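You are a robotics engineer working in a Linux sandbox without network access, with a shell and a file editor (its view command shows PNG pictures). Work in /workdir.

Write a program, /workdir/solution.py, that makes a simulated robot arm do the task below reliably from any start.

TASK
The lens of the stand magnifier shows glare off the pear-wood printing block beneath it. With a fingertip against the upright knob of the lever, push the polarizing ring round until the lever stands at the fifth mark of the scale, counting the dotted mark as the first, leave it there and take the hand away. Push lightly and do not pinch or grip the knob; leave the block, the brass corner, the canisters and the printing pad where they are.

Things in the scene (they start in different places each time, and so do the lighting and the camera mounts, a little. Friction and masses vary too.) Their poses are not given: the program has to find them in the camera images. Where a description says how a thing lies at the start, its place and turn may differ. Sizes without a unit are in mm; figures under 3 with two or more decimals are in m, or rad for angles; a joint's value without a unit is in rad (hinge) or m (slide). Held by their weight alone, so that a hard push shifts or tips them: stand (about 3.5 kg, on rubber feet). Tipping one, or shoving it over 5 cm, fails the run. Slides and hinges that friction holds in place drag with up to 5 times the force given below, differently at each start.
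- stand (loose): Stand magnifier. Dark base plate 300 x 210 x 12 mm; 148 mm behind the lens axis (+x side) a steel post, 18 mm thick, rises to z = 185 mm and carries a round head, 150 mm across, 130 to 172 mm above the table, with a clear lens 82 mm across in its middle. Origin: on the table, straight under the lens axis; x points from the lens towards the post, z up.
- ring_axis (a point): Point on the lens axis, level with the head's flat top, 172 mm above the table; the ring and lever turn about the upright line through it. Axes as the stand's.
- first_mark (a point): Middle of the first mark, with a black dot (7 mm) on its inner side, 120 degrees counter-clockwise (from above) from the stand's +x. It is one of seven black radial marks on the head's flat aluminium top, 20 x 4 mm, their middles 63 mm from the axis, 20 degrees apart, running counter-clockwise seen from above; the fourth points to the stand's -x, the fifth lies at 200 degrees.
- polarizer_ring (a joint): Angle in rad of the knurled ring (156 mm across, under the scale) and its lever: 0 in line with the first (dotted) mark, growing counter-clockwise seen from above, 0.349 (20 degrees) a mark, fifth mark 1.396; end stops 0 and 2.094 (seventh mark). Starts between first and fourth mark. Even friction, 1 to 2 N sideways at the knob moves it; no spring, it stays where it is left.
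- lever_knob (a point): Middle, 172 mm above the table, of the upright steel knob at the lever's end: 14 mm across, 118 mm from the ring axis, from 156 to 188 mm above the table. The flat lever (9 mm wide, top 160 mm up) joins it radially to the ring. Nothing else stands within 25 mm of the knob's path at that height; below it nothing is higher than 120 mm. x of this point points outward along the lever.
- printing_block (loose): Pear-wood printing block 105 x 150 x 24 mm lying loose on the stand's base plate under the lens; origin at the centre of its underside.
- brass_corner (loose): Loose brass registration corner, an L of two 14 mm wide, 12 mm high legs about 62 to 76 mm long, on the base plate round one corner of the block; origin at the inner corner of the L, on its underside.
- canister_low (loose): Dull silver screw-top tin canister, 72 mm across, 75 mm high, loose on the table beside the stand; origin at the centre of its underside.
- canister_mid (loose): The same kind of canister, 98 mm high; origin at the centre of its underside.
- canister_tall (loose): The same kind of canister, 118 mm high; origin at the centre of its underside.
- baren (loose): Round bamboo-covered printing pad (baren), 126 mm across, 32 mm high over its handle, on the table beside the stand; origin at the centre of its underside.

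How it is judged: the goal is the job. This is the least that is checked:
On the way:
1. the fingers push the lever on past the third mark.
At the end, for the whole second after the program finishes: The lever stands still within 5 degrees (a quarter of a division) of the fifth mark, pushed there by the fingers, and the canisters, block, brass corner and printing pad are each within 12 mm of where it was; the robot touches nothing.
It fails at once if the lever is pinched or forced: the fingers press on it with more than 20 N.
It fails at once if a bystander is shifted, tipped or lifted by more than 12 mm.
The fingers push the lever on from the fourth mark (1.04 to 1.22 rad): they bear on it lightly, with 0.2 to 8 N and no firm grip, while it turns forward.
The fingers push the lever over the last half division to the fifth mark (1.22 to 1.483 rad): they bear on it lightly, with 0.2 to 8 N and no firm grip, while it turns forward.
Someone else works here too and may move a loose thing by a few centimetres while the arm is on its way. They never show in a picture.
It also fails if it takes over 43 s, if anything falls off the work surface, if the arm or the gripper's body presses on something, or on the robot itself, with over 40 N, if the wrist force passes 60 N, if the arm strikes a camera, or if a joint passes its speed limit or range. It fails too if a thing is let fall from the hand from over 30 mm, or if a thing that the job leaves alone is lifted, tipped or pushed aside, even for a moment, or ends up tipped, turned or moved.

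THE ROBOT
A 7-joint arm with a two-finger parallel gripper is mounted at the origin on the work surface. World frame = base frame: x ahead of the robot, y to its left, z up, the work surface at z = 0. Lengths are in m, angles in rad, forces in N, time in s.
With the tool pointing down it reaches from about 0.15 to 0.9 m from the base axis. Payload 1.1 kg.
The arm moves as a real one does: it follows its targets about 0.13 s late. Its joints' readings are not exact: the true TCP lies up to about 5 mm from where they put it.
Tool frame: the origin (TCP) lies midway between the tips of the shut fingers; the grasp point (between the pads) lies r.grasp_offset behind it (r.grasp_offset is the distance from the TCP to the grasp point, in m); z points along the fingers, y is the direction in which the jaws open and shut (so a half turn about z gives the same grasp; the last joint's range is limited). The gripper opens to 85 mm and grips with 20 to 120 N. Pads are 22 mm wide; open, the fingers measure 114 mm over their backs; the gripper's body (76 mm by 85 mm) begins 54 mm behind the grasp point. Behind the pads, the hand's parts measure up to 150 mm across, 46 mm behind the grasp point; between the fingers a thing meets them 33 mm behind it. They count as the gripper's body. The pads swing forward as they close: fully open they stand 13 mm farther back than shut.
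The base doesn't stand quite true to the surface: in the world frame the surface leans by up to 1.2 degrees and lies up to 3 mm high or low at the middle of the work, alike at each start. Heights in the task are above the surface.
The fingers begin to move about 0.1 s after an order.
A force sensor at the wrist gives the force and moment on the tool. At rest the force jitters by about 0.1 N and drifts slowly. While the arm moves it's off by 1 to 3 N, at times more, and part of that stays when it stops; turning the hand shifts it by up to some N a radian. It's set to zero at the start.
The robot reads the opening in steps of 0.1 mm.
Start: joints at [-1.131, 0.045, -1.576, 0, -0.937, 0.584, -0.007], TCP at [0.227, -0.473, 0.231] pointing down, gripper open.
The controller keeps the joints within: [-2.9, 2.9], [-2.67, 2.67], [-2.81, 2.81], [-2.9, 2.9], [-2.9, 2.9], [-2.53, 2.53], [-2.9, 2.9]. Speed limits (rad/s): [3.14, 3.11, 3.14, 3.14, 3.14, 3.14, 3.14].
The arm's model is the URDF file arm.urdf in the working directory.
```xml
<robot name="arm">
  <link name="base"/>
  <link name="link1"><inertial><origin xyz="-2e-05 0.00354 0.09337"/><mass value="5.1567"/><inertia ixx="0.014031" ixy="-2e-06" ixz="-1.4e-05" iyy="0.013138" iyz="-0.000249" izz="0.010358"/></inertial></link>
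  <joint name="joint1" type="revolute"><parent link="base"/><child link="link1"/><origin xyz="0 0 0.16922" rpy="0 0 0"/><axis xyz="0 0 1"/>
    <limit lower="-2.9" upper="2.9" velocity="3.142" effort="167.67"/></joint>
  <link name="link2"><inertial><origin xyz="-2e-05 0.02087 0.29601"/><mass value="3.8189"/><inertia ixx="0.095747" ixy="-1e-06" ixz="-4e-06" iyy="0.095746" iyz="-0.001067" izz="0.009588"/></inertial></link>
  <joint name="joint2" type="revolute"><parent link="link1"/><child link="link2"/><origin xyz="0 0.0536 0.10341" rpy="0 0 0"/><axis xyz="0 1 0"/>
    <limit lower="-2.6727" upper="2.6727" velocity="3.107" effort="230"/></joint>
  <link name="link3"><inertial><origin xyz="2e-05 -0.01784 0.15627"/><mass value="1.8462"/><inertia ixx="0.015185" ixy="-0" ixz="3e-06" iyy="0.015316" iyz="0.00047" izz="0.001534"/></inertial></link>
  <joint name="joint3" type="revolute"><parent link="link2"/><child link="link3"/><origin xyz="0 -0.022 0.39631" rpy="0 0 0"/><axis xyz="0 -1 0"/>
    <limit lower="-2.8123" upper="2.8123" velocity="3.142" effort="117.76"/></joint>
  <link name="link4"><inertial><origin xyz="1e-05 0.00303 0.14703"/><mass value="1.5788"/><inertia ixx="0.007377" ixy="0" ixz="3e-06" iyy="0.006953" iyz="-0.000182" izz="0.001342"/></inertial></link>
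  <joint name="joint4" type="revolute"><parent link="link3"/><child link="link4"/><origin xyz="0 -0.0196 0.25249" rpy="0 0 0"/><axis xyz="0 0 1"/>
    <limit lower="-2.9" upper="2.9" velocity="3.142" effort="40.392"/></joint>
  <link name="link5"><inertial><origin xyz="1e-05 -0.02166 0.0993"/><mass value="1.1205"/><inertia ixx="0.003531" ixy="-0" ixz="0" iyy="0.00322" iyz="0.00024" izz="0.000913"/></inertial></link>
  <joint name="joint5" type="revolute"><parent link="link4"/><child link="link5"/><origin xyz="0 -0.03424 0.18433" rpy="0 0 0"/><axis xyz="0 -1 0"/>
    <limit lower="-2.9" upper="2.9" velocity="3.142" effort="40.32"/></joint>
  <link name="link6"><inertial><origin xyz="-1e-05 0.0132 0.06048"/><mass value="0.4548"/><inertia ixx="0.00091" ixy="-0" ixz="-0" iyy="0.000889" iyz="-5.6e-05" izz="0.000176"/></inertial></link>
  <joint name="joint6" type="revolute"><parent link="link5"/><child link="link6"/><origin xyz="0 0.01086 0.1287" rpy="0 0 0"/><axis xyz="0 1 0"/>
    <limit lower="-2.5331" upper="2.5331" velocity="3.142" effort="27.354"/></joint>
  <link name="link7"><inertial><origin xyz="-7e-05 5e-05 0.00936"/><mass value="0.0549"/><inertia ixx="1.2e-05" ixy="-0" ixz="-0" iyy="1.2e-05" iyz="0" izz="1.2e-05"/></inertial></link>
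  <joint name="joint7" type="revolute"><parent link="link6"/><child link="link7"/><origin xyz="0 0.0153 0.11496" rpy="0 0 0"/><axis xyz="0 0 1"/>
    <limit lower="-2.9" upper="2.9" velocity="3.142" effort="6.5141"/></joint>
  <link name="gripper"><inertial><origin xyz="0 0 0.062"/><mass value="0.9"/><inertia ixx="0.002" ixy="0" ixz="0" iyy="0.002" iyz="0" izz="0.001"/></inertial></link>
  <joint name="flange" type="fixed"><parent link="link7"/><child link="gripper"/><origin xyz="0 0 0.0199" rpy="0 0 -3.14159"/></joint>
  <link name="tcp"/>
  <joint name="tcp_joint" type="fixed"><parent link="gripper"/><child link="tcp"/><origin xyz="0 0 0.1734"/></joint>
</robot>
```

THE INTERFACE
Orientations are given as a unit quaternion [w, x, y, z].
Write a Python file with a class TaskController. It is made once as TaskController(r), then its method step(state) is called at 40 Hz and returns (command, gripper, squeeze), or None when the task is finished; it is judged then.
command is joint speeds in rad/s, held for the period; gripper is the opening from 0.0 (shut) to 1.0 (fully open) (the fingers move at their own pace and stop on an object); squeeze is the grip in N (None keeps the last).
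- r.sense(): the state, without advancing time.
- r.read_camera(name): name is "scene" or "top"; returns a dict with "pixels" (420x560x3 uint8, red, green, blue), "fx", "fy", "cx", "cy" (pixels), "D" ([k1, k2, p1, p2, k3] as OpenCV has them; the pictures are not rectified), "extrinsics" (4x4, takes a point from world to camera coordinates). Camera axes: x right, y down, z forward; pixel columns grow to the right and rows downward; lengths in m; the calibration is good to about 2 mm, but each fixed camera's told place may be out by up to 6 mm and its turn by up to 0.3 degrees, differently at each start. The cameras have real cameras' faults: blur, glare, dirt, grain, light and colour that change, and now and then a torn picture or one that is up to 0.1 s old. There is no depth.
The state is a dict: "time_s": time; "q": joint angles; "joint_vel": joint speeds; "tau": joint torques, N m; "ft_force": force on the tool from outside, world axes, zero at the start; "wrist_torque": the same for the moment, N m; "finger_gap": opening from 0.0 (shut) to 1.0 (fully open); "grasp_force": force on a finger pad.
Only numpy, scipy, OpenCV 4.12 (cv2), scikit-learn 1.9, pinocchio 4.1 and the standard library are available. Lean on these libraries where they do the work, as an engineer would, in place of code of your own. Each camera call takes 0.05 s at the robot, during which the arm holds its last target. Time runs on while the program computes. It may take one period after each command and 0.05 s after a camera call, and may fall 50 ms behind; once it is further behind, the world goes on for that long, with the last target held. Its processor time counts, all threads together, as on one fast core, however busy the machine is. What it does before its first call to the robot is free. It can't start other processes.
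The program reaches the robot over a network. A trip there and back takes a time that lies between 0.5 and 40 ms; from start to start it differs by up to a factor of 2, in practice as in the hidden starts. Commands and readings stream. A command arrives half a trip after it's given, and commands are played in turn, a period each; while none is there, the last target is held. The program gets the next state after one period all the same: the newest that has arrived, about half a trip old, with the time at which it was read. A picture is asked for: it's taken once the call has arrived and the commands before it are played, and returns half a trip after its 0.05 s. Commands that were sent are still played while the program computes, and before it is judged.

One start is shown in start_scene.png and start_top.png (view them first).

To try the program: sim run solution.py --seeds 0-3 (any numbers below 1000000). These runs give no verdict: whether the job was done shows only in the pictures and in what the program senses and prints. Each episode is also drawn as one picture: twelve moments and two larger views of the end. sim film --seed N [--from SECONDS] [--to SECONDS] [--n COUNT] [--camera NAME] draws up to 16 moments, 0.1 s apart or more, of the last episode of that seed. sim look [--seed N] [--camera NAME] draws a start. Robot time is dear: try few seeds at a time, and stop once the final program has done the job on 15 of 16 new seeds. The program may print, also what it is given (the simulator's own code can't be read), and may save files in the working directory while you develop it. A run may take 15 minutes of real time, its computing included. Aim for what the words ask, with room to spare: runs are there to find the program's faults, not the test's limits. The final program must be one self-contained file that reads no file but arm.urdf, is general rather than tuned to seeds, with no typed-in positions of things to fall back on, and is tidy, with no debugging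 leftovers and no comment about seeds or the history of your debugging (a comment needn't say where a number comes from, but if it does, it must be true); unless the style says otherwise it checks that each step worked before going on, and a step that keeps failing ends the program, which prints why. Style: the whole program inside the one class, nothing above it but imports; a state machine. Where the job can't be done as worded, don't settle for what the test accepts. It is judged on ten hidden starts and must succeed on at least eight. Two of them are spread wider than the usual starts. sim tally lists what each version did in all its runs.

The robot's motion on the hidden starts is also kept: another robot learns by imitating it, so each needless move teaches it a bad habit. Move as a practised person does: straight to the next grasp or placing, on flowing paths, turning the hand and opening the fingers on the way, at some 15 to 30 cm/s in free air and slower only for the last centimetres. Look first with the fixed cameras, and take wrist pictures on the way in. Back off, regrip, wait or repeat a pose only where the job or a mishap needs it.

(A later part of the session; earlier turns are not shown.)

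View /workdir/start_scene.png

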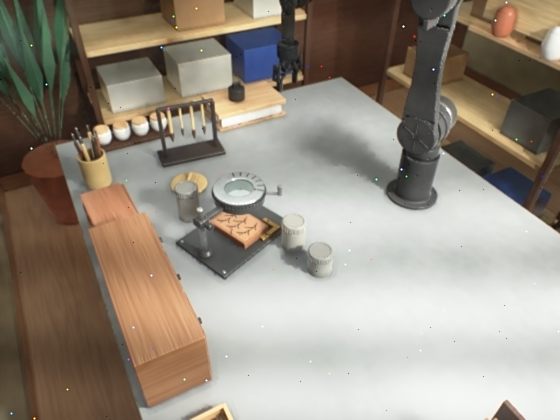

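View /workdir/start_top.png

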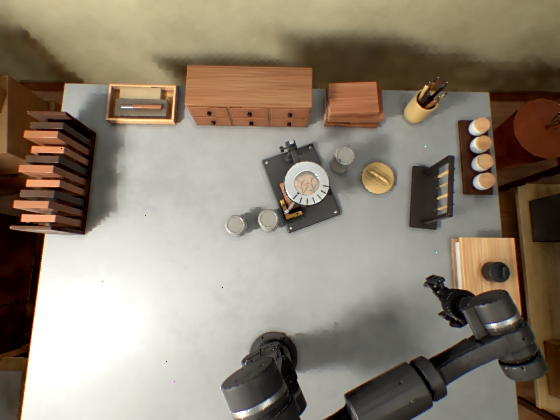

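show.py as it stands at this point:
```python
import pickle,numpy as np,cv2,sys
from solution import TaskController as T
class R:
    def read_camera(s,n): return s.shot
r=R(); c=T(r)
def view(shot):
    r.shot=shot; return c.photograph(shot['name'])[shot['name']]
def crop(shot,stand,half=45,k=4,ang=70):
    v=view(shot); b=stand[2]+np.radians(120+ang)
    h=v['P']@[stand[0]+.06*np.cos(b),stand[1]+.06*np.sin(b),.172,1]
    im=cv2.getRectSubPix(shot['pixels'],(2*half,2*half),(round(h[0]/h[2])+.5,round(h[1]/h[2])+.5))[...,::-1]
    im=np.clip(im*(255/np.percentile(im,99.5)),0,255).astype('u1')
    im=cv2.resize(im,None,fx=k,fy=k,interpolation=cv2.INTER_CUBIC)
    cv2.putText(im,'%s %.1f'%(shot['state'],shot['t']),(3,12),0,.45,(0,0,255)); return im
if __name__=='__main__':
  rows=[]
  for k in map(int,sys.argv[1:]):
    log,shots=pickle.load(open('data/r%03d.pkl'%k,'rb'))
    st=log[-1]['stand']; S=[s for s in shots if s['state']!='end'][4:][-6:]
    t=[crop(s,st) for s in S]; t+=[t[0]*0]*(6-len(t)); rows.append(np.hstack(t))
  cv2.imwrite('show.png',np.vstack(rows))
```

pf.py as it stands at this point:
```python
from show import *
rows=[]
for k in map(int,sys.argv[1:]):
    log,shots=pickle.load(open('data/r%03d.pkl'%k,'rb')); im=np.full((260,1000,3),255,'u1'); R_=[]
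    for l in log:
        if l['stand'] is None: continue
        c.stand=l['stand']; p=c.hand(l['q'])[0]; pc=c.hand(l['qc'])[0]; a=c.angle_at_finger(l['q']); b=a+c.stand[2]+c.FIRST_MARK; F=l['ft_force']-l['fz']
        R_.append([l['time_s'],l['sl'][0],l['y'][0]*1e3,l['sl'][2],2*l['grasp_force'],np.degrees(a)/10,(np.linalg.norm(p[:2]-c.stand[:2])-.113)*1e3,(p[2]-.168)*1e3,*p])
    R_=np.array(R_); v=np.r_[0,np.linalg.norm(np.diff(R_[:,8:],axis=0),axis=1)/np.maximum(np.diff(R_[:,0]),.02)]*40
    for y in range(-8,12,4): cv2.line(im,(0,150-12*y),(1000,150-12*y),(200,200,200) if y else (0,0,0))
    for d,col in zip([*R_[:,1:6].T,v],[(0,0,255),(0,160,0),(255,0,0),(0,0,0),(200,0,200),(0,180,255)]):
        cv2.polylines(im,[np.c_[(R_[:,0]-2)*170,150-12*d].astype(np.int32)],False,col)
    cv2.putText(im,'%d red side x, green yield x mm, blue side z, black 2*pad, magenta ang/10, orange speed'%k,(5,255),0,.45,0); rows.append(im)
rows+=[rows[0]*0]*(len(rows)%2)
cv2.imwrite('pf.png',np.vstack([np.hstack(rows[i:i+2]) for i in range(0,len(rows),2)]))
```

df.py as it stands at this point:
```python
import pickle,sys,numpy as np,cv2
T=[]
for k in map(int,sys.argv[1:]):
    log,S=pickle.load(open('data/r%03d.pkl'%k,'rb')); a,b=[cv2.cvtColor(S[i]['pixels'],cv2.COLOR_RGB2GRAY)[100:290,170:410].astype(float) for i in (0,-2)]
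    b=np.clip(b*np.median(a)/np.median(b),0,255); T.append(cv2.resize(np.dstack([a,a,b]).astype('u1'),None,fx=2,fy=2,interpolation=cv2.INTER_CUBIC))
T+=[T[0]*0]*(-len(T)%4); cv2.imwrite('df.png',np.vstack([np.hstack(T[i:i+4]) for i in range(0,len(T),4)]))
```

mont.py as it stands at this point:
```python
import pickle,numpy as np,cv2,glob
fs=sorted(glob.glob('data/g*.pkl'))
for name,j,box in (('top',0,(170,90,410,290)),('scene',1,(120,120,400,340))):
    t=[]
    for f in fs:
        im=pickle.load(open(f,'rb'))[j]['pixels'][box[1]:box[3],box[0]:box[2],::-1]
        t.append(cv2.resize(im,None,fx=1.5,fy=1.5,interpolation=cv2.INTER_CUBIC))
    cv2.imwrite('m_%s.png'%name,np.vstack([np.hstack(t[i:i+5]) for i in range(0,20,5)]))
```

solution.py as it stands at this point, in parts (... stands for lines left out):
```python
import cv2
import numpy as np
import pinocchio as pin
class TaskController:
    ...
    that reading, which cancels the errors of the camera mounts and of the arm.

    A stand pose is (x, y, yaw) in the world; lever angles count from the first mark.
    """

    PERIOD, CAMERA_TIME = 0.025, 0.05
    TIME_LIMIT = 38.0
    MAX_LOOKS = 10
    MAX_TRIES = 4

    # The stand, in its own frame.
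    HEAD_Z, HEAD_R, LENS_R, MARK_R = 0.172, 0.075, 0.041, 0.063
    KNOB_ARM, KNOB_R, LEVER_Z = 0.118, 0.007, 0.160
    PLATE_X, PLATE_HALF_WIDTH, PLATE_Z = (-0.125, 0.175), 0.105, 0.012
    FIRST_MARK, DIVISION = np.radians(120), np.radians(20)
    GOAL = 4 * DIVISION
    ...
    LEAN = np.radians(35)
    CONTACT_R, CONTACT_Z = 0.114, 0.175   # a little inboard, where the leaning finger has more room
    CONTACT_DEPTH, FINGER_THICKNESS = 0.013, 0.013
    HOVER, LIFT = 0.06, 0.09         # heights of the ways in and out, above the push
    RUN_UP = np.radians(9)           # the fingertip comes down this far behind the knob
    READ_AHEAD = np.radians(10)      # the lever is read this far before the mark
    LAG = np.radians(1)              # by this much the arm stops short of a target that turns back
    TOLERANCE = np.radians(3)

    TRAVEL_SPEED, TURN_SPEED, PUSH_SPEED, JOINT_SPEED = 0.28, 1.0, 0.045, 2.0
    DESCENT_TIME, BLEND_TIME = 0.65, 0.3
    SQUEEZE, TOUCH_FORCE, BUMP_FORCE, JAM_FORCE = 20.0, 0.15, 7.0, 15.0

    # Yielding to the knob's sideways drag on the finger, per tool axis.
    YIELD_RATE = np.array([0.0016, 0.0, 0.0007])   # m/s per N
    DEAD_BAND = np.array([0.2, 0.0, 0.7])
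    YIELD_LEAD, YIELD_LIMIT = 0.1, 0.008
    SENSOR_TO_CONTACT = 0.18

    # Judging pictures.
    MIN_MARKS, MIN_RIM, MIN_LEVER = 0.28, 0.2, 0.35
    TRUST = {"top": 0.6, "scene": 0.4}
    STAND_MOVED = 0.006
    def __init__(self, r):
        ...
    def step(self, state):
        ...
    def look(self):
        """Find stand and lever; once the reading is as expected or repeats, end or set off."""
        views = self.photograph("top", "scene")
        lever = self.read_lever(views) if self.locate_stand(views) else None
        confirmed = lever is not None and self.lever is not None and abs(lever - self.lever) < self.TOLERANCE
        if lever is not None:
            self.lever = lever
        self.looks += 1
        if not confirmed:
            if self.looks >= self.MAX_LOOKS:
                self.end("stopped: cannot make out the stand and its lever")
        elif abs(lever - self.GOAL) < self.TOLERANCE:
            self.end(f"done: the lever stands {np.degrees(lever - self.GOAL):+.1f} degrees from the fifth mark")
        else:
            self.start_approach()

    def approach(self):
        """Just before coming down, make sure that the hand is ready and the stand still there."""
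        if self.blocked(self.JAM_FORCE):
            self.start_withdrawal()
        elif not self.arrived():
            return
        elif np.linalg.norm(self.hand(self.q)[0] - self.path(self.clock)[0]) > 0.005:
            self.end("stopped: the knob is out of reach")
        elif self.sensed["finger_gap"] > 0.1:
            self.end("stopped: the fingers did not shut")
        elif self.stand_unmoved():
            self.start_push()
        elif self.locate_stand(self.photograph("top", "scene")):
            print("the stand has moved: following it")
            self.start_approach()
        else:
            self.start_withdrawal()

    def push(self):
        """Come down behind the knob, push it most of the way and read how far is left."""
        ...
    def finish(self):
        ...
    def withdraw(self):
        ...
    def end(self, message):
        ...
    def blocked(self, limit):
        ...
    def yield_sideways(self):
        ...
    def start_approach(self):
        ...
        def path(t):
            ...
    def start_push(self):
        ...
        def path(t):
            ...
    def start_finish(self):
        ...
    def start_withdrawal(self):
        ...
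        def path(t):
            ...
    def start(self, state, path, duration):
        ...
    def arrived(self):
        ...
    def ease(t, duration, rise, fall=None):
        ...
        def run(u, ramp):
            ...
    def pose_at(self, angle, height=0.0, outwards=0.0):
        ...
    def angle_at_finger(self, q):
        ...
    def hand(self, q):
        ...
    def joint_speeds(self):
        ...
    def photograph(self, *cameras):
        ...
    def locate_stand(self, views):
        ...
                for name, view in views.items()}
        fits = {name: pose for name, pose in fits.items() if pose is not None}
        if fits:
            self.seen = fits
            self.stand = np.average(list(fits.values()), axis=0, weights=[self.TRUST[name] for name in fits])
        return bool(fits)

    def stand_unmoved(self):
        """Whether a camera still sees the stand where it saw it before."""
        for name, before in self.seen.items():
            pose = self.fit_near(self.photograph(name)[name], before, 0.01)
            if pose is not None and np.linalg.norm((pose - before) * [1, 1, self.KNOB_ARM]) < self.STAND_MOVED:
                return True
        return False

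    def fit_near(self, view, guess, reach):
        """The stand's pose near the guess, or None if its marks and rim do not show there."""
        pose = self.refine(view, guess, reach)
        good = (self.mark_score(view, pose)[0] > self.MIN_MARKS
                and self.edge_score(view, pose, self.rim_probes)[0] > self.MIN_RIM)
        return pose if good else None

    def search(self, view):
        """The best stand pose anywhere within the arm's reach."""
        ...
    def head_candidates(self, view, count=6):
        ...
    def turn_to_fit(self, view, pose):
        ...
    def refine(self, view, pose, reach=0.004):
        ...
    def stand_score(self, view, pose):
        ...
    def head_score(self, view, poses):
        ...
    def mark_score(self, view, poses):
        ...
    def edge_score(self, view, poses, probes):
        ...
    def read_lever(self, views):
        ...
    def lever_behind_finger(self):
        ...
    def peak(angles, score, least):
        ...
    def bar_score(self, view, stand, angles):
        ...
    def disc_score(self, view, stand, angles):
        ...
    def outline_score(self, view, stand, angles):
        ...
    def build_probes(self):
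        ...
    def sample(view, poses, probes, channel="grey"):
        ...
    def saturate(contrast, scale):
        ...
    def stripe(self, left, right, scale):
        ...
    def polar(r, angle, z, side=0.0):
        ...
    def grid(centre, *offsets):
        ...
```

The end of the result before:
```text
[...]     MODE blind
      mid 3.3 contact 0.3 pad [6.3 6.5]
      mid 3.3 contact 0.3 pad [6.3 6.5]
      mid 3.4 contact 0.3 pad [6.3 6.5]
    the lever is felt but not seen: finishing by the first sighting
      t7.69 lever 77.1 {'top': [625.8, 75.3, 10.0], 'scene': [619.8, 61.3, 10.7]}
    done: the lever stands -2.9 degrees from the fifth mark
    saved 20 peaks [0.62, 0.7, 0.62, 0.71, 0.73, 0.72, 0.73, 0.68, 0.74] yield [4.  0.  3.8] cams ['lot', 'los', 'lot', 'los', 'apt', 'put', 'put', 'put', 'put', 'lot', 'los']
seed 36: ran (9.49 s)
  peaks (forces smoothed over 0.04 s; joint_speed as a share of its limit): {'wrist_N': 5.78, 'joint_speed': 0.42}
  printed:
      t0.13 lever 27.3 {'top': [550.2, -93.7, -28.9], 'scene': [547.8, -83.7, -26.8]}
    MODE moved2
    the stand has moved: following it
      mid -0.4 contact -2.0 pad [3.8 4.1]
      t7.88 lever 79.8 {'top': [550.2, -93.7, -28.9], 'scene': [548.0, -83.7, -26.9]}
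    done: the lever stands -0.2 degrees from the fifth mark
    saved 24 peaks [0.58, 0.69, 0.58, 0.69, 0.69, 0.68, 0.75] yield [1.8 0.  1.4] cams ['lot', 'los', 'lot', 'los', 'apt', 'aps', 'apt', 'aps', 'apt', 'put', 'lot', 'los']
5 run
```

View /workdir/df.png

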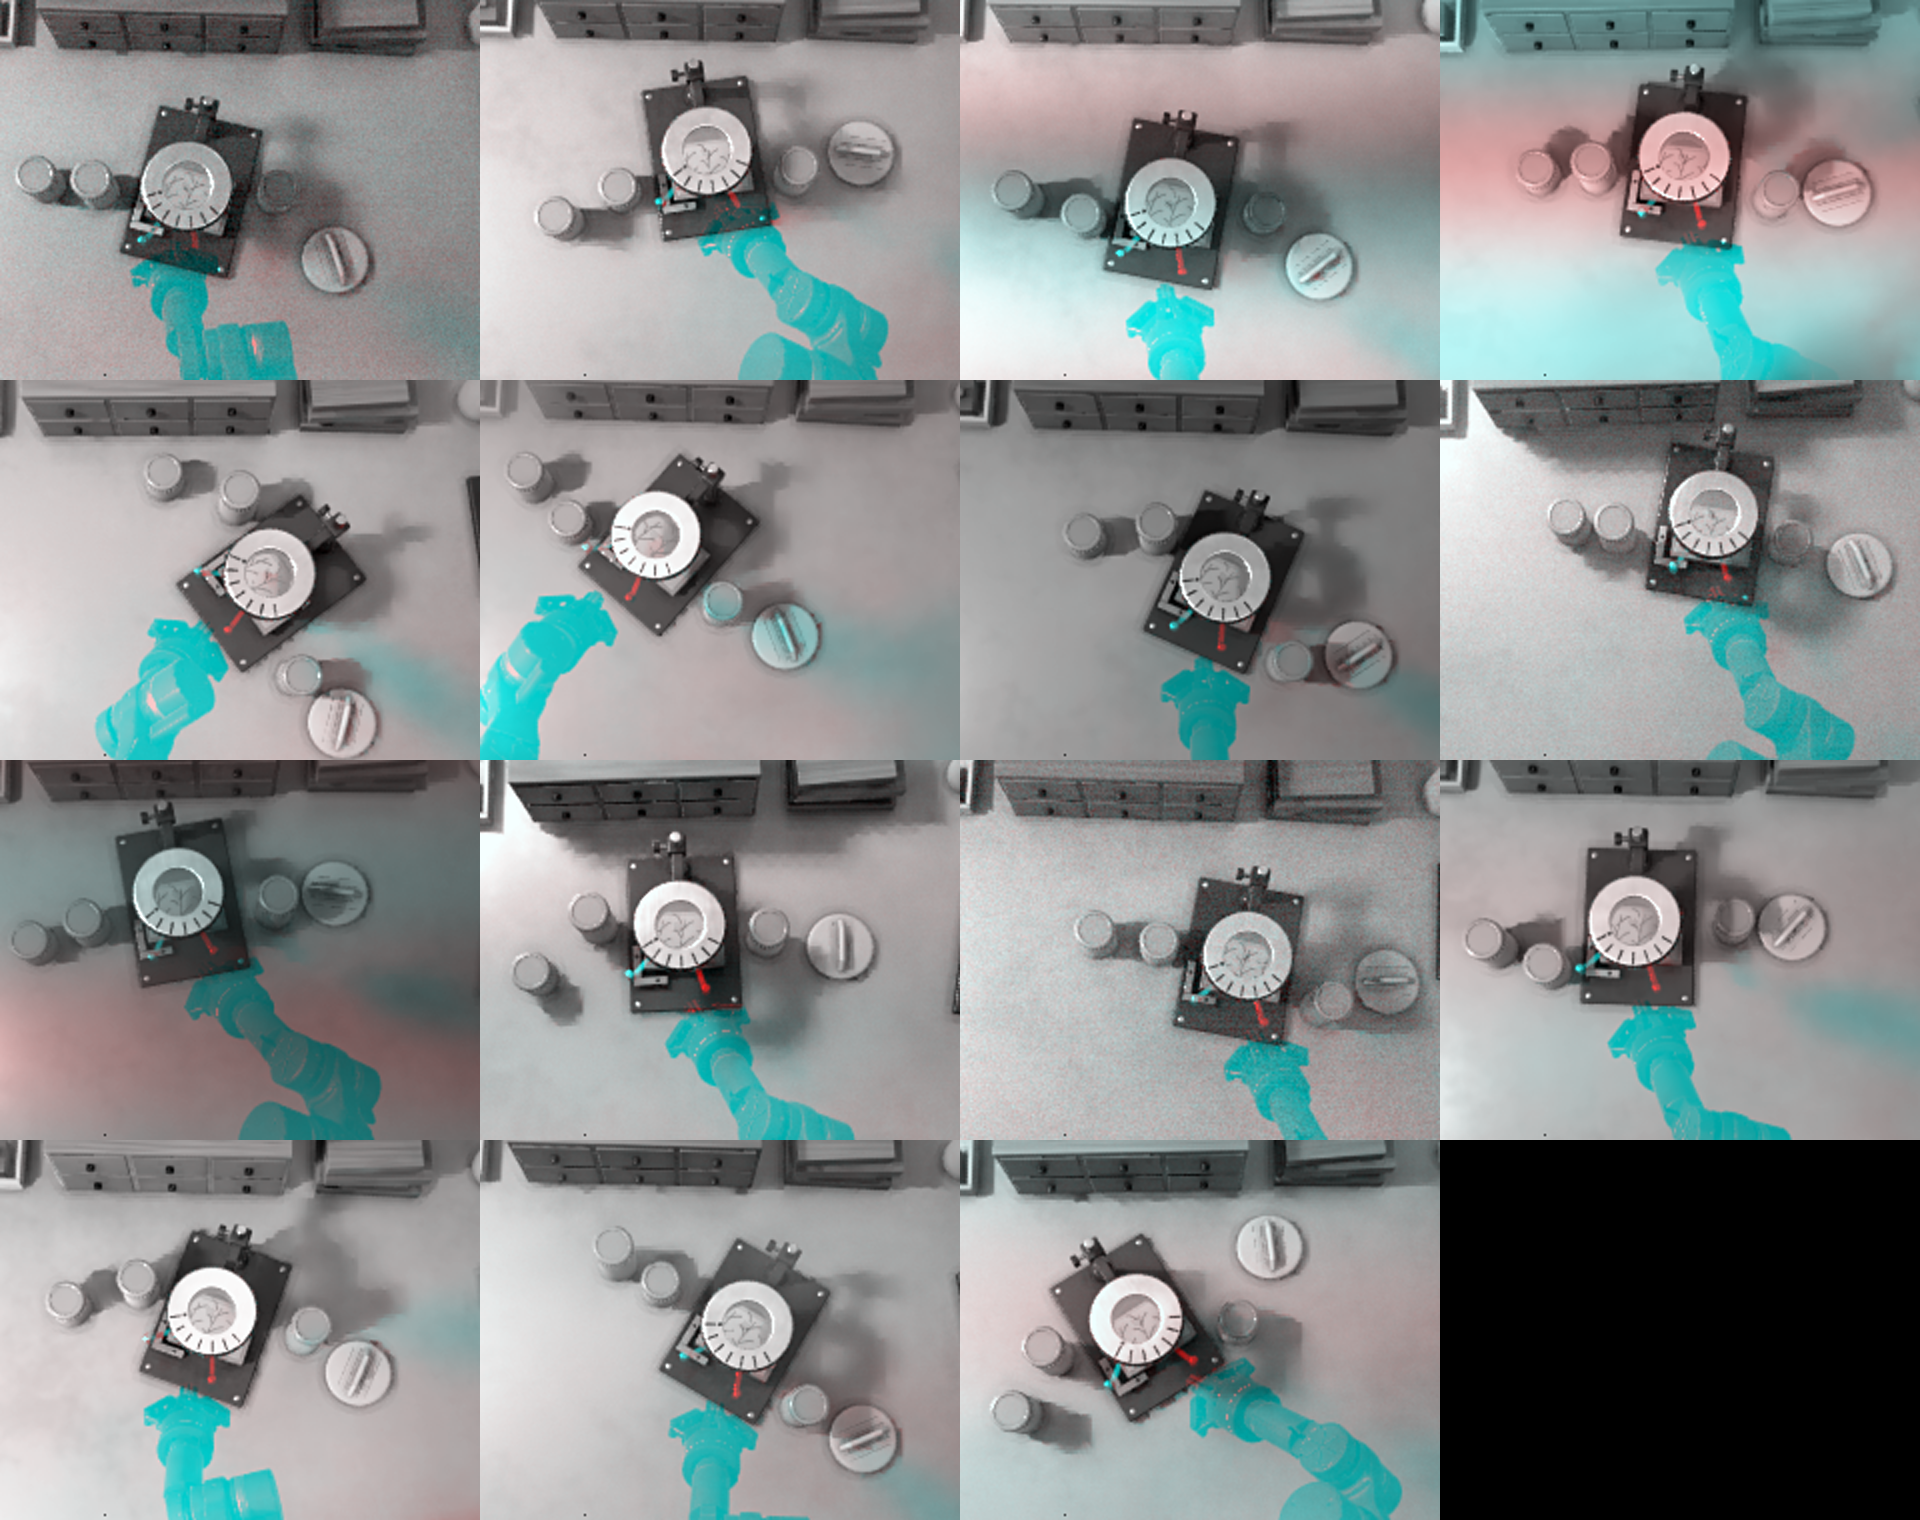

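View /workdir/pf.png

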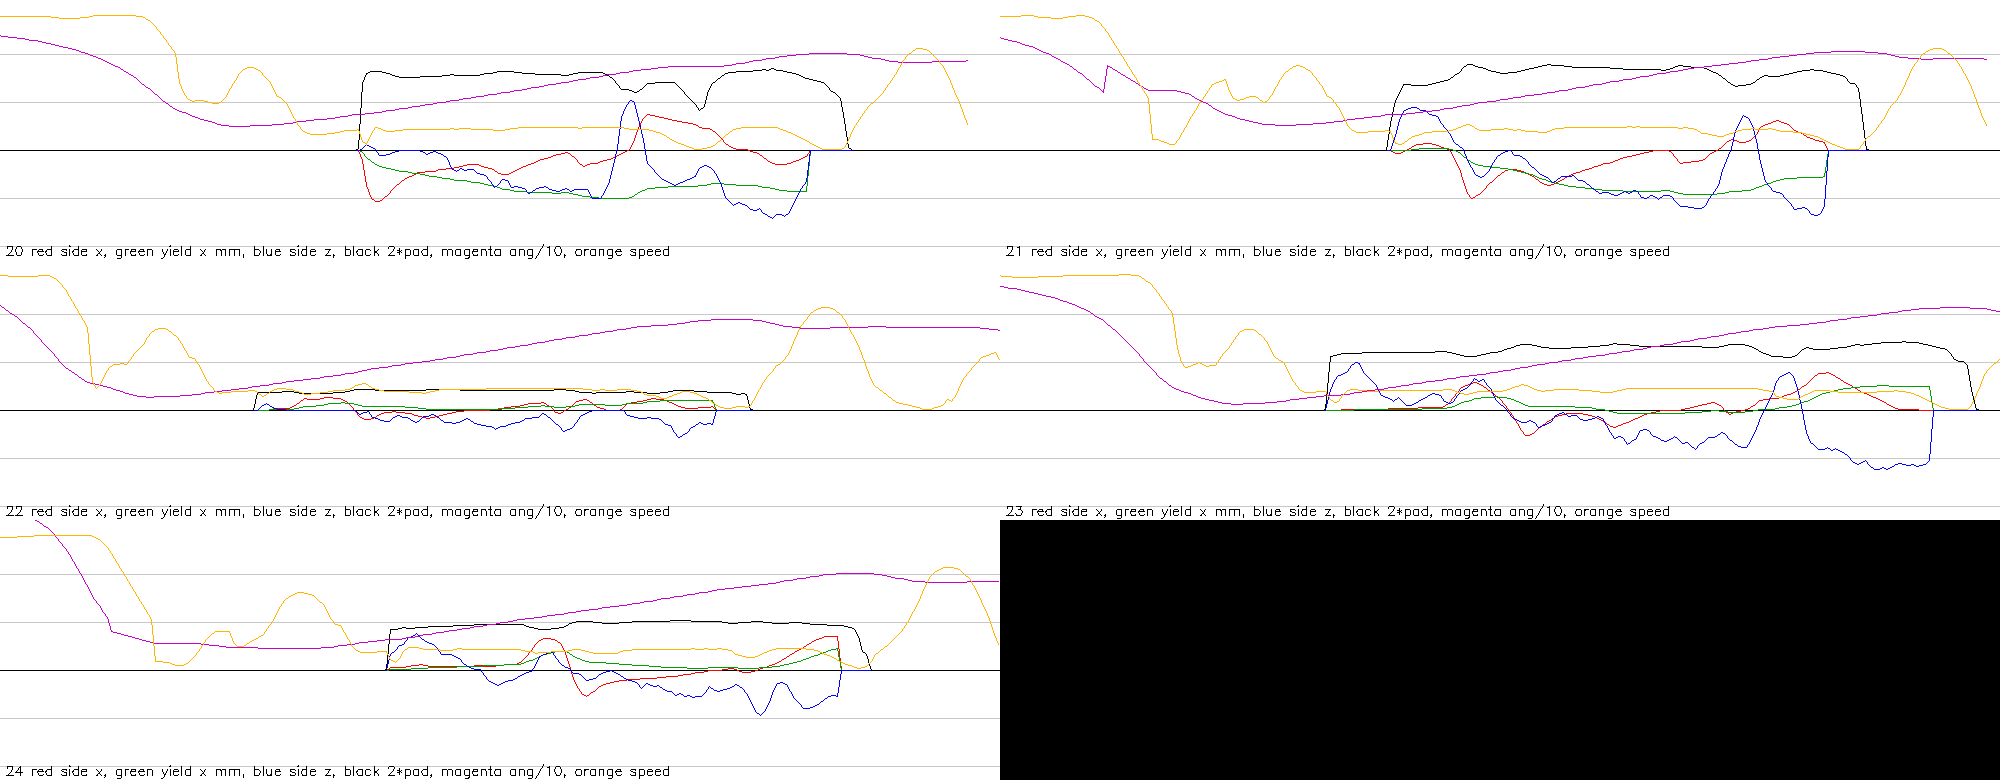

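```bash
cd /workdir; cat > mg.py <<'E'
from show import *
import glob
rng=np.random.default_rng(0)
print('hover: head score at old pose / best at 15-50mm off')
for k in list(range(0,8))+list(range(13,20)):
    log,S=pickle.load(open('data/r%03d.pkl'%k,'rb')); V={d['name']:view(d) for d in S[:2]}; c.locate_stand(V)
    for d in S:
        if d['state']=='approach':
            v=view(d); p=c.seen[d['name']]; g=np.arange(-.05,.051,.002); P=c.grid(p,g,g,[0]); P=P[np.linalg.norm(P-p,axis=1)>.012]
            f=lambda P:c.head_score(v,P)+c.edge_score(v,P,c.plate_probes)
            print(k,d['name'],'marks %.2f rim %.2f head %.2f off %.2f | with plate %.2f off %.2f'%(c.mark_score(v,p)[0],c.edge_score(v,p,c.rim_probes)[0],c.head_score(v,p)[0],c.head_score(v,P).max(),f(p)[0],f(P).max()), ((c.refine(v,p,.01)-p)*[1e3,1e3,118]).round(1))
sets=[pickle.load(open(f,'rb'))[:2] for f in sorted(glob.glob('data/g*.pkl'))]+[pickle.load(open('data/r%03d.pkl'%k,'rb'))[1][:2] for k in list(range(2,8))+list(range(13,20))]
bad=none=n=0;M=[]
for i,D in enumerate(sets):
    V={d['name']:view(d) for d in D}; c.locate_stand(V); p0=c.stand.copy(); a0=c.read_lever(V); seen=dict(c.seen)
    v=V['top']; P=c.grid(seen['top'],[0],[0],np.radians([-20,0,20])); s=c.mark_score(v,P)+c.edge_score(v,P,c.plate_probes); M.append(s[1]-max(s[0],s[2]))
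    for t in range(10):
        V={}
        for d in D:
            im=d['pixels'].astype('f4'); 
            if t%2:
                h=view(d)['P']@[*(p0[:2]+rng.uniform(-.1,.1,2)),.172,1]; yy,xx=np.mgrid[:420,:560]; al=rng.uniform(.4,.85)*np.exp(-((xx-h[0]/h[2])**2+(yy-h[1]/h[2])**2)/rng.uniform(10,30)**2)[...,None]
                im=im*(1-al)+al*rng.choice([60,255])
            im=cv2.GaussianBlur(im*np.exp(rng.uniform(-.9,.3)),(0,0),rng.uniform(.3,.9))+rng.normal(0,rng.uniform(0,6),im.shape)
            V[d['name']]=view(dict(d,pixels=np.clip(im,0,255).astype('u1')))
        n+=1; a=c.read_lever(V) if c.locate_stand(V) else None
        if a is None: none+=1; print('none',i,t,list(c.seen))
        elif abs(a-a0)>.07 or np.linalg.norm((c.stand-p0)*[1,1,.118])>.013: bad+=1; print('bad',i,t,list(c.seen),np.degrees([a,a0]).round(1),((c.stand-p0)*[1e3,1e3,57]).round(1))
print(n,none,bad,np.sort(M).round(2))
E
python3 mg.py
```

```text
hover: head score at old pose / best at 15-50mm off
0 top marks 0.76 rim 0.69 head 1.56 off 0.53 | with plate 1.95 off 0.79 [0. 0. 0.]
1 top marks 0.76 rim 0.53 head 1.37 off 0.38 | with plate 1.69 off 0.69 [-0.5 -0.8 -1.4]
2 top marks 0.67 rim 0.64 head 1.41 off 0.39 | with plate 1.82 off 0.66 [0. 0. 0.]
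3 top marks 0.71 rim 0.67 head 1.47 off 0.40 | with plate 1.98 off 0.62 [ 0.  -0.5 -0.5]
4 top marks 0.74 rim 0.66 head 1.48 off 0.41 | with plate 1.94 off 0.54 [0.2 0.  0. ]
5 top marks 0.68 rim 0.64 head 1.53 off 0.50 | with plate 1.80 off 0.68 [0. 0. 0.]
6 top marks 0.75 rim 0.73 head 1.64 off 0.41 | with plate 2.11 off 0.68 [0. 0. 0.]
7 top marks 0.68 rim 0.65 head 1.47 off 0.36 | with plate 1.74 off 0.53 [0.2 0.  0.5]
13 top marks 0.70 rim 0.70 head 1.64 off 0.40 | with plate 2.09 off 0.53 [0. 0. 0.]
14 top marks 0.50 rim 0.59 head 1.26 off 0.51 | with plate 1.62 off 0.62 [ 0.5 -1.  -2.3]
15 top marks -0.08 rim 0.47 head 0.53 off 0.24 | with plate 0.72 off 0.40 [ 2.2 -0.8 -5.6]
15 scene marks 0.41 rim 0.32 head 0.85 off 0.23 | with plate 1.15 off 0.48 [ 0.  -0.5 -0.5]
16 top marks 0.73 rim 0.66 head 1.51 off 0.39 | with plate 1.99 off 0.60 [0.  0.3 0.5]
17 top marks 0.71 rim 0.70 head 1.57 off 0.54 | with plate 1.97 off 0.69 [-0.2  0.   0. ]
18 top marks 0.52 rim 0.55 head 1.19 off 0.41 | with plate 1.51 off 0.54 [-0.8  1.3  3.3]
19 top marks 0.17 rim 0.49 head 0.82 off 0.37 | with plate 1.07 off 0.70 [-0.8 -0.5  1.9]
19 scene marks 0.55 rim 0.35 head 1.02 off 0.29 | with plate 1.41 off 0.56 [0. 0. 0.]
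none 0 5 ['top']
none 9 5 ['top']
bad 10 6 ['scene'] [25.3 20.2] [ 2.6 -3.2  1.2]
none 12 1 ['top', 'scene']
none 16 4 ['top']
none 18 1 ['top', 'scene']
330 5 1 [0.11 0.15 0.18 0.19 0.2  0.23 0.24 0.27 0.28 0.29 0.29 0.31 0.31 0.32
 0.32 0.34 0.37 0.38 0.4  0.4  0.41 0.41 0.41 0.41 0.41 0.42 0.42 0.47
 0.51 0.52 0.53 0.54 0.56]
```

```bash
cd /workdir; python3 - <<'E'
s=open('solution.py').read()
def between(a,b,new):
    global s
    i=s.index(a); j=s.index(b,i); s=s[:i]+new+s[j:]
def rep(a,b):
    global s
    assert s.count(a)==1,a; s=s.replace(a,b)
between("    YIELD_RATE =","    SENSOR_TO",'''    YIELD_RATE = np.array([0.0016, 0.0, 0.0016])   # m/s per N
    YIELD_LEAD = np.array([0.1, 0.0, 0.05])        # s, makes up for the arm's lag
    DEAD_BAND = np.array([0.2, 0.0, 0.5])          # N
    YIELD_LIMIT = 0.008
''')
between("    def stand_unmoved(","    def fit_near(",'''    def stand_unmoved(self):
        """Whether a camera still sees the head where it was. The arm may hide the marks or some rim."""
        for name, before in self.seen.items():
            view = self.photograph(name)[name]
            pose = self.refine(view, before, 0.01)
            shows = (self.mark_score(view, pose)[0] > self.MIN_MARKS
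                     or self.edge_score(view, pose, self.rim_probes)[0] > 2 * self.MIN_RIM)
            if shows and np.linalg.norm((pose - before) * [1, 1, self.MARK_R]) < self.STAND_MOVED:
                return True
        return False

''')
rep('''            self.start_approach()
        else:
            self.start_withdrawal()
''','''            self.start_approach()
        elif self.tries > 1:         # hidden by the arm, but found afresh a moment ago
            self.start_push()
        else:
            print("lost sight of the stand")
            self.start_withdrawal()
''')
rep("MAX_LOOKS = 10","MAX_LOOKS = 20")
rep("MAX_TRIES = 4","MAX_TRIES = 5")
open('solution.py','w').write(s)
E
python3 mkdev.py; sim run dev.py --seeds 22,32 | grep -v -e drawn -e t0.00;  python3 pf.py 25 26; sed -n 1,300p solution.py
```

View /workdir/pf.png

```text
seed 22: ran (8.83 s)
  peaks (forces smoothed over 0.04 s; joint_speed as a share of its limit): {'wrist_N': 8.44, 'joint_speed': 0.42}
  printed:
      t0.13 lever 31.0 {'top': [598.2, -27.0, -7.3], 'scene': [592.2, -19.2, -6.2]}
      mid 1.1 contact -1.3 pad [6.2 6.7]
      t7.22 lever 79.1 {'top': [598.2, -27.2, -7.3], 'scene': [592.2, -19.2, -6.2]}
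    done: the lever stands -0.9 degrees from the fifth mark
    saved 25 peaks [0.66, 0.75, 0.66, 0.75, 0.66, 0.64, 0.76] yield [1.5 0.  2.1] cams ['lot', 'los', 'lot', 'los', 'apt', 'put', 'lot', 'los']
seed 32: ran (9.25 s)
  peaks (forces smoothed over 0.04 s; joint_speed as a share of its limit): {'wrist_N': 8.89, 'joint_speed': 0.41}
  printed:
      t0.13 lever 29.6 {'top': [625.8, 75.3, 10.0], 'scene': [619.5, 61.3, 10.9]}
      mid 3.3 contact 0.3 pad [6.1 6.6]
      t7.64 lever 80.0 {'top': [625.8, 75.3, 10.0], 'scene': [619.8, 61.3, 10.9]}
    done: the lever stands +0.0 degrees from the fifth mark
    saved 26 peaks [0.62, 0.7, 0.62, 0.71, 0.72, 0.68, 0.74] yield [3.9 0.  5.7] cams ['lot', 'los', 'lot', 'los', 'apt', 'put', 'lot', 'los']
2 run
import cv2
import numpy as np
import pinocchio as pin


class TaskController:
    """Pushes the magnifier's polarizer lever to the fifth mark with the back of a shut fingertip.

    look -> approach -> push -> finish -> withdraw, each state checking its own result.

    The hand leans away from the ring, so that the top camera keeps the lever in sight. The lever
    is read against the scale shortly before the mark and the last stretch is pushed relative to
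    that reading, which cancels the errors of the camera mounts and of the arm.

    A stand pose is (x, y, yaw) in the world; lever angles count from the first mark.
    """

    PERIOD, CAMERA_TIME = 0.025, 0.05
    TIME_LIMIT = 38.0
    MAX_LOOKS = 20
    MAX_TRIES = 5

    # The stand, in its own frame.
    HEAD_Z, HEAD_R, LENS_R, MARK_R = 0.172, 0.075, 0.041, 0.063
    KNOB_ARM, KNOB_R, LEVER_Z = 0.118, 0.007, 0.160
    PLATE_X, PLATE_HALF_WIDTH, PLATE_Z = (-0.125, 0.175), 0.105, 0.012
    FIRST_MARK, DIVISION = np.radians(120), np.radians(20)
    GOAL = 4 * DIVISION

    # The fingertip at the knob.
    LEAN = np.radians(35)
    CONTACT_R, CONTACT_Z = 0.114, 0.175   # a little inboard, where the leaning finger has more room
    CONTACT_DEPTH, FINGER_THICKNESS = 0.013, 0.013
    HOVER, LIFT = 0.06, 0.09         # heights of the ways in and out, above the push
    RUN_UP = np.radians(9)           # the fingertip comes down this far behind the knob
    READ_AHEAD = np.radians(10)      # the lever is read this far before the mark
    LAG = np.radians(1)              # by this much the arm stops short of a target that turns back
    TOLERANCE = np.radians(3)

    TRAVEL_SPEED, TURN_SPEED, PUSH_SPEED, JOINT_SPEED = 0.28, 1.0, 0.045, 2.0
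    DESCENT_TIME, BLEND_TIME = 0.65, 0.3
    SQUEEZE, TOUCH_FORCE, BUMP_FORCE, JAM_FORCE = 20.0, 0.15, 7.0, 15.0

    # Yielding to the knob's sideways drag on the finger, per tool axis.
    YIELD_RATE = np.array([0.0016, 0.0, 0.0016])   # m/s per N
    YIELD_LEAD = np.array([0.1, 0.0, 0.05])        # s, makes up for the arm's lag
    DEAD_BAND = np.array([0.2, 0.0, 0.5])          # N
    YIELD_LIMIT = 0.008
    SENSOR_TO_CONTACT = 0.18

    # Judging pictures.
    MIN_MARKS, MIN_RIM, MIN_LEVER = 0.28, 0.2, 0.35
    TRUST = {"top": 0.6, "scene": 0.4}
    STAND_MOVED = 0.006

    def __init__(self, r):
        self.r = r
        cv2.setNumThreads(1)
        self.model = pin.buildModelFromUrdf("arm.urdf")
        self.data = self.model.createData()
        self.tcp = self.model.getFrameId("tcp")
        self.build_probes()

        self.state = self.look
        self.sensed = None
        self.q = self.rest = None    # joint target; posture that the wrist tends to
        self.stand = self.lever = None
        self.seen = {}               # stand pose as each camera sees it
        self.way = 1                 # +1 pushes counter-clockwise
        self.angle = 0.0             # lever angle that the finger is sent to
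        self.sweep = None            # that angle over the time of a push
        self.offset = 0.0            # learnt angle between the arm's reckoning and the scale
        self.path, self.clock, self.duration = None, 0.0, 0.0
        self.force_zero, self.side_zero = np.zeros(3), np.zeros(3)
        self.side_load, self.yielded = np.zeros(3), np.zeros(3)
        self.touched = False
        self.looks = self.tries = 0

    def step(self, state):
        self.sensed = state
        if self.q is None:
            self.q, self.rest = np.array(state["q"]), np.array(state["q"])
        if state["time_s"] > self.TIME_LIMIT:
            self.end("stopped: out of time")
        if self.state is not None:
            self.state()
        if self.state is None:
            return None
        return self.joint_speeds(), (0.0 if self.tries else 1.0), self.SQUEEZE

    # ---------------------------------------------------------------- states

    def look(self):
        """Find stand and lever; once the reading is as expected or repeats, end or set off."""
        views = self.photograph("top", "scene")
        lever = self.read_lever(views) if self.locate_stand(views) else None
        confirmed = lever is not None and self.lever is not None and abs(lever - self.lever) < self.TOLERANCE
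        if lever is not None:
            self.lever = lever
        self.looks += 1
        if not confirmed:
            if self.looks >= self.MAX_LOOKS:
                self.end("stopped: cannot make out the stand and its lever")
        elif abs(lever - self.GOAL) < self.TOLERANCE:
            self.end(f"done: the lever stands {np.degrees(lever - self.GOAL):+.1f} degrees from the fifth mark")
        else:
            self.start_approach()

    def approach(self):
        """Just before coming down, make sure that the hand is ready and the stand still there."""
        if self.blocked(self.JAM_FORCE):
            self.start_withdrawal()
        elif not self.arrived():
            return
        elif np.linalg.norm(self.hand(self.q)[0] - self.path(self.clock)[0]) > 0.005:
            self.end("stopped: the knob is out of reach")
        elif self.sensed["finger_gap"] > 0.1:
            self.end("stopped: the fingers did not shut")
        elif self.stand_unmoved():
            self.start_push()
        elif self.locate_stand(self.photograph("top", "scene")):
            print("the stand has moved: following it")
            self.start_approach()
        elif self.tries > 1:         # hidden by the arm, but found afresh a moment ago
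            self.start_push()
        else:
            print("lost sight of the stand")
            self.start_withdrawal()

    def push(self):
        """Come down behind the knob, push it most of the way and read how far is left."""
        self.yield_sideways()
        self.angle = self.sweep(self.clock)
        nearly_there = self.touched and self.way * (self.GOAL - self.angle) < self.READ_AHEAD
        if self.blocked(self.BUMP_FORCE if self.clock < self.DESCENT_TIME else self.JAM_FORCE):
            self.start_withdrawal()
        elif not (nearly_there or self.arrived()):
            return
        elif (error := self.lever_behind_finger()) is not None:
            self.offset += error
            self.angle -= error
            self.start_finish()
        elif self.looks < 2:
            self.looks += 1
        elif self.touched and self.stand_unmoved():
            print("the lever is felt but not seen: finishing by the first sighting")
            self.start_finish()
        else:
            print("the lever is not at the fingertip")
            self.start_withdrawal()

    def finish(self):
        """Push the last stretch."""
        self.yield_sideways()
        if self.blocked(self.JAM_FORCE) or self.arrived():
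            self.lever = self.angle
            self.start_withdrawal()

    def withdraw(self):
        """Once the hand is clear, look at the result."""
        if self.arrived():
            self.state = self.look

    def end(self, message):
        print(message)
        self.state = None

    def blocked(self, limit):
        force = np.linalg.norm(self.sensed["ft_force"] - self.force_zero)
        if force > limit:
            print(f"backing off from a force of {force:.1f} N")
        return force > limit

    def yield_sideways(self):
        """Let the finger follow the knob's true circle, so that it pushes without rubbing."""
        R = self.hand(self.sensed["q"])[1]
        # Along the finger, the force tells the load. Across it, the moment does, with far less noise.
        load = R.T @ self.sensed["ft_force"]
        hand = self.model.inertias[7]
        own_moment = np.cross(R @ hand.lever, hand.mass * self.model.gravity.linear)
        load[:2] = R[:, 1] @ (self.sensed["wrist_torque"] - own_moment) / self.SENSOR_TO_CONTACT, 0.0
        self.touched |= self.sensed["grasp_force"] > self.TOUCH_FORCE
        if not self.touched:
            self.side_zero += 0.2 * (load - self.side_zero)
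            return
        load -= self.side_zero
        load -= np.clip(load, -self.DEAD_BAND, self.DEAD_BAND)
        change = 0.5 * (load - self.side_load)
        self.side_load += change
        self.yielded += self.YIELD_RATE * (self.side_load * self.PERIOD + change * self.YIELD_LEAD)
        self.yielded = np.clip(self.yielded, -self.YIELD_LIMIT, self.YIELD_LIMIT)

    # ---------------------------------------------------------------- moves

    def start_approach(self):
        if self.tries >= self.MAX_TRIES:
            self.end(f"stopped: the lever is not at the fifth mark after {self.tries} tries")
            return
        self.tries += 1
        self.way = 1 if self.lever < self.GOAL else -1
        self.angle = self.lever - self.way * self.RUN_UP
        (p0, R0), (p1, R1) = self.hand(self.q), self.pose_at(self.angle, self.HOVER)
        turn = pin.log3(R0.T @ R1)
        distance = np.linalg.norm(p1 - p0)
        ramp = np.clip(2 * distance, 0.35, 0.55)
        duration = ramp + max(distance / self.TRAVEL_SPEED, np.linalg.norm(turn) / self.TURN_SPEED, ramp)
        arch = np.array([0, 0, 0.05 * distance])

        def path(t):
            s = self.ease(t, duration, ramp)
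            return p0 + s * (p1 - p0) + 4 * s * (1 - s) * arch, R0 @ pin.exp3(s * turn)

        self.start(self.approach, path, duration - self.BLEND_TIME)

    def start_push(self):
        """The end of the approach, the descent and the sweep overlap into one curve."""
        way_in, begun, first = self.path, self.clock, self.angle
        p1, R1 = self.pose_at(first, self.HOVER)
        turn = self.RUN_UP + max(self.way * (self.GOAL - self.lever) - self.READ_AHEAD, self.RUN_UP)
        delay, ramp = 0.6 * self.DESCENT_TIME, 0.25
        duration = ramp / 2 + turn * self.KNOB_ARM / self.PUSH_SPEED
        self.sweep = lambda t: first + self.way * turn * self.ease(t - delay, duration, ramp, 0)

        def path(t):
            p, R = self.pose_at(self.sweep(t), self.HOVER * (1 - self.ease(t, self.DESCENT_TIME, 0.25)))
            p_in, R_in = way_in(begun + t)
            return p + p_in - p1, R @ R1.T @ R_in

        self.force_zero = np.array(self.sensed["ft_force"])
        self.touched = False
        self.start(self.push, path, delay + duration)

    def start_finish(self):
        """Carry on at the same speed and run out at the mark."""
        first, ramp = self.angle, 0.35
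        left = max(self.way * (self.GOAL - first), 0.0)
        self.angle = first + self.way * left
        turn = self.way * (left + self.LAG)
        duration = ramp / 2 + max(abs(turn) * self.KNOB_ARM / self.PUSH_SPEED, ramp / 2)
        self.start(self.finish, lambda t: self.pose_at(first + turn * self.ease(t, duration, 0, ramp)), duration)

    def start_withdrawal(self):
        """Off the knob, then up and outwards to where both cameras see the lever."""
        p0, R0 = self.hand(self.q)
        self.side_load, self.yielded = np.zeros(3), np.zeros(3)
        back = -0.015 * self.way * R0[:, 1]
        p1, R1 = self.pose_at(self.GOAL, self.LIFT, 0.035)
        turn = pin.log3(R0.T @ R1)
        up, over = (p1 - p0) * [0, 0, 1], (p1 - p0) * [1, 1, 0]
        far = np.linalg.norm(over) > 0.055
        delay, duration = (0.5, 1.6) if far else (0.1, 0.8)

        def path(t):
            s = self.ease(t - delay, duration, 0.35)
            return (p0 + self.ease(t, 0.4, 0.2) * back + self.ease(t - 0.1, 0.8, 0.35) * up + s * over,
                    R0 @ pin.exp3(s * turn))

        self.start(self.withdraw, path, delay + duration)

    def start(self, state, path, duration):
        self.state, self.path, self.duration, self.clock, self.looks = state, path, duration, 0.0, 0

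    def arrived(self):
        return self.clock >= self.duration

    @staticmethod
    def ease(t, duration, rise, fall=None):
        """Progress from 0 to 1 at an even speed, with a cosine ramp at either end."""
        def run(u, ramp):
            u = max(u, 0.0)
            return u - ramp / 2 if u >= ramp else (u - ramp / np.pi * np.sin(np.pi * u / ramp)) / 2

        t, fall = min(t, duration), rise if fall is None else fall
        return (run(t, rise) - run(t - duration + fall, fall)) / (duration - (rise + fall) / 2)

    # ---------------------------------------------------------------- kinematics

    def pose_at(self, angle, height=0.0, outwards=0.0):
        """Tool pose with the back of a finger against the knob when the lever is at this angle."""
        angle = angle + self.offset
        bearing = self.stand[2] + self.FIRST_MARK + angle
        out, up = np.array([np.cos(bearing), np.sin(bearing), 0]), np.array([0, 0, 1.0])
        along = np.cross(up, out)
        contact = np.array([*self.stand[:2], self.CONTACT_Z + height]) + (self.CONTACT_R + outwards) * out
        contact -= self.way * (self.KNOB_R + self.FINGER_THICKNESS) * along
        # The lean grows along the scale, which keeps the wrist's swing small.
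        lean = self.LEAN * np.sin(np.pi / 2 * np.clip((angle + self.DIVISION) / self.GOAL, 0, 1))
        z = -np.cos(lean) * up - np.sin(lean) * out
        return contact + self.CONTACT_DEPTH * z, np.column_stack([np.cross(along, z), along, z])

    def angle_at_finger(self, q):
        """The inverse of pose_at: the lever angle that goes with these joint angles."""
        x, y = self.hand(q)[0][:2] - self.stand[:2]
        bearing = np.arctan2(y, x) + self.way * np.arcsin((self.KNOB_R + self.FINGER_THICKNESS) / np.hypot(x, y))
        return (bearing - self.stand[2] - self.FIRST_MARK - self.offset + np.pi) % (2 * np.pi) - np.pi

    def hand(self, q):
        pin.framesForwardKinematics(self.model, self.data, np.asarray(q))
        frame = self.data.oMf[self.tcp]
        return frame.translation.copy(), frame.rotation.copy()
```

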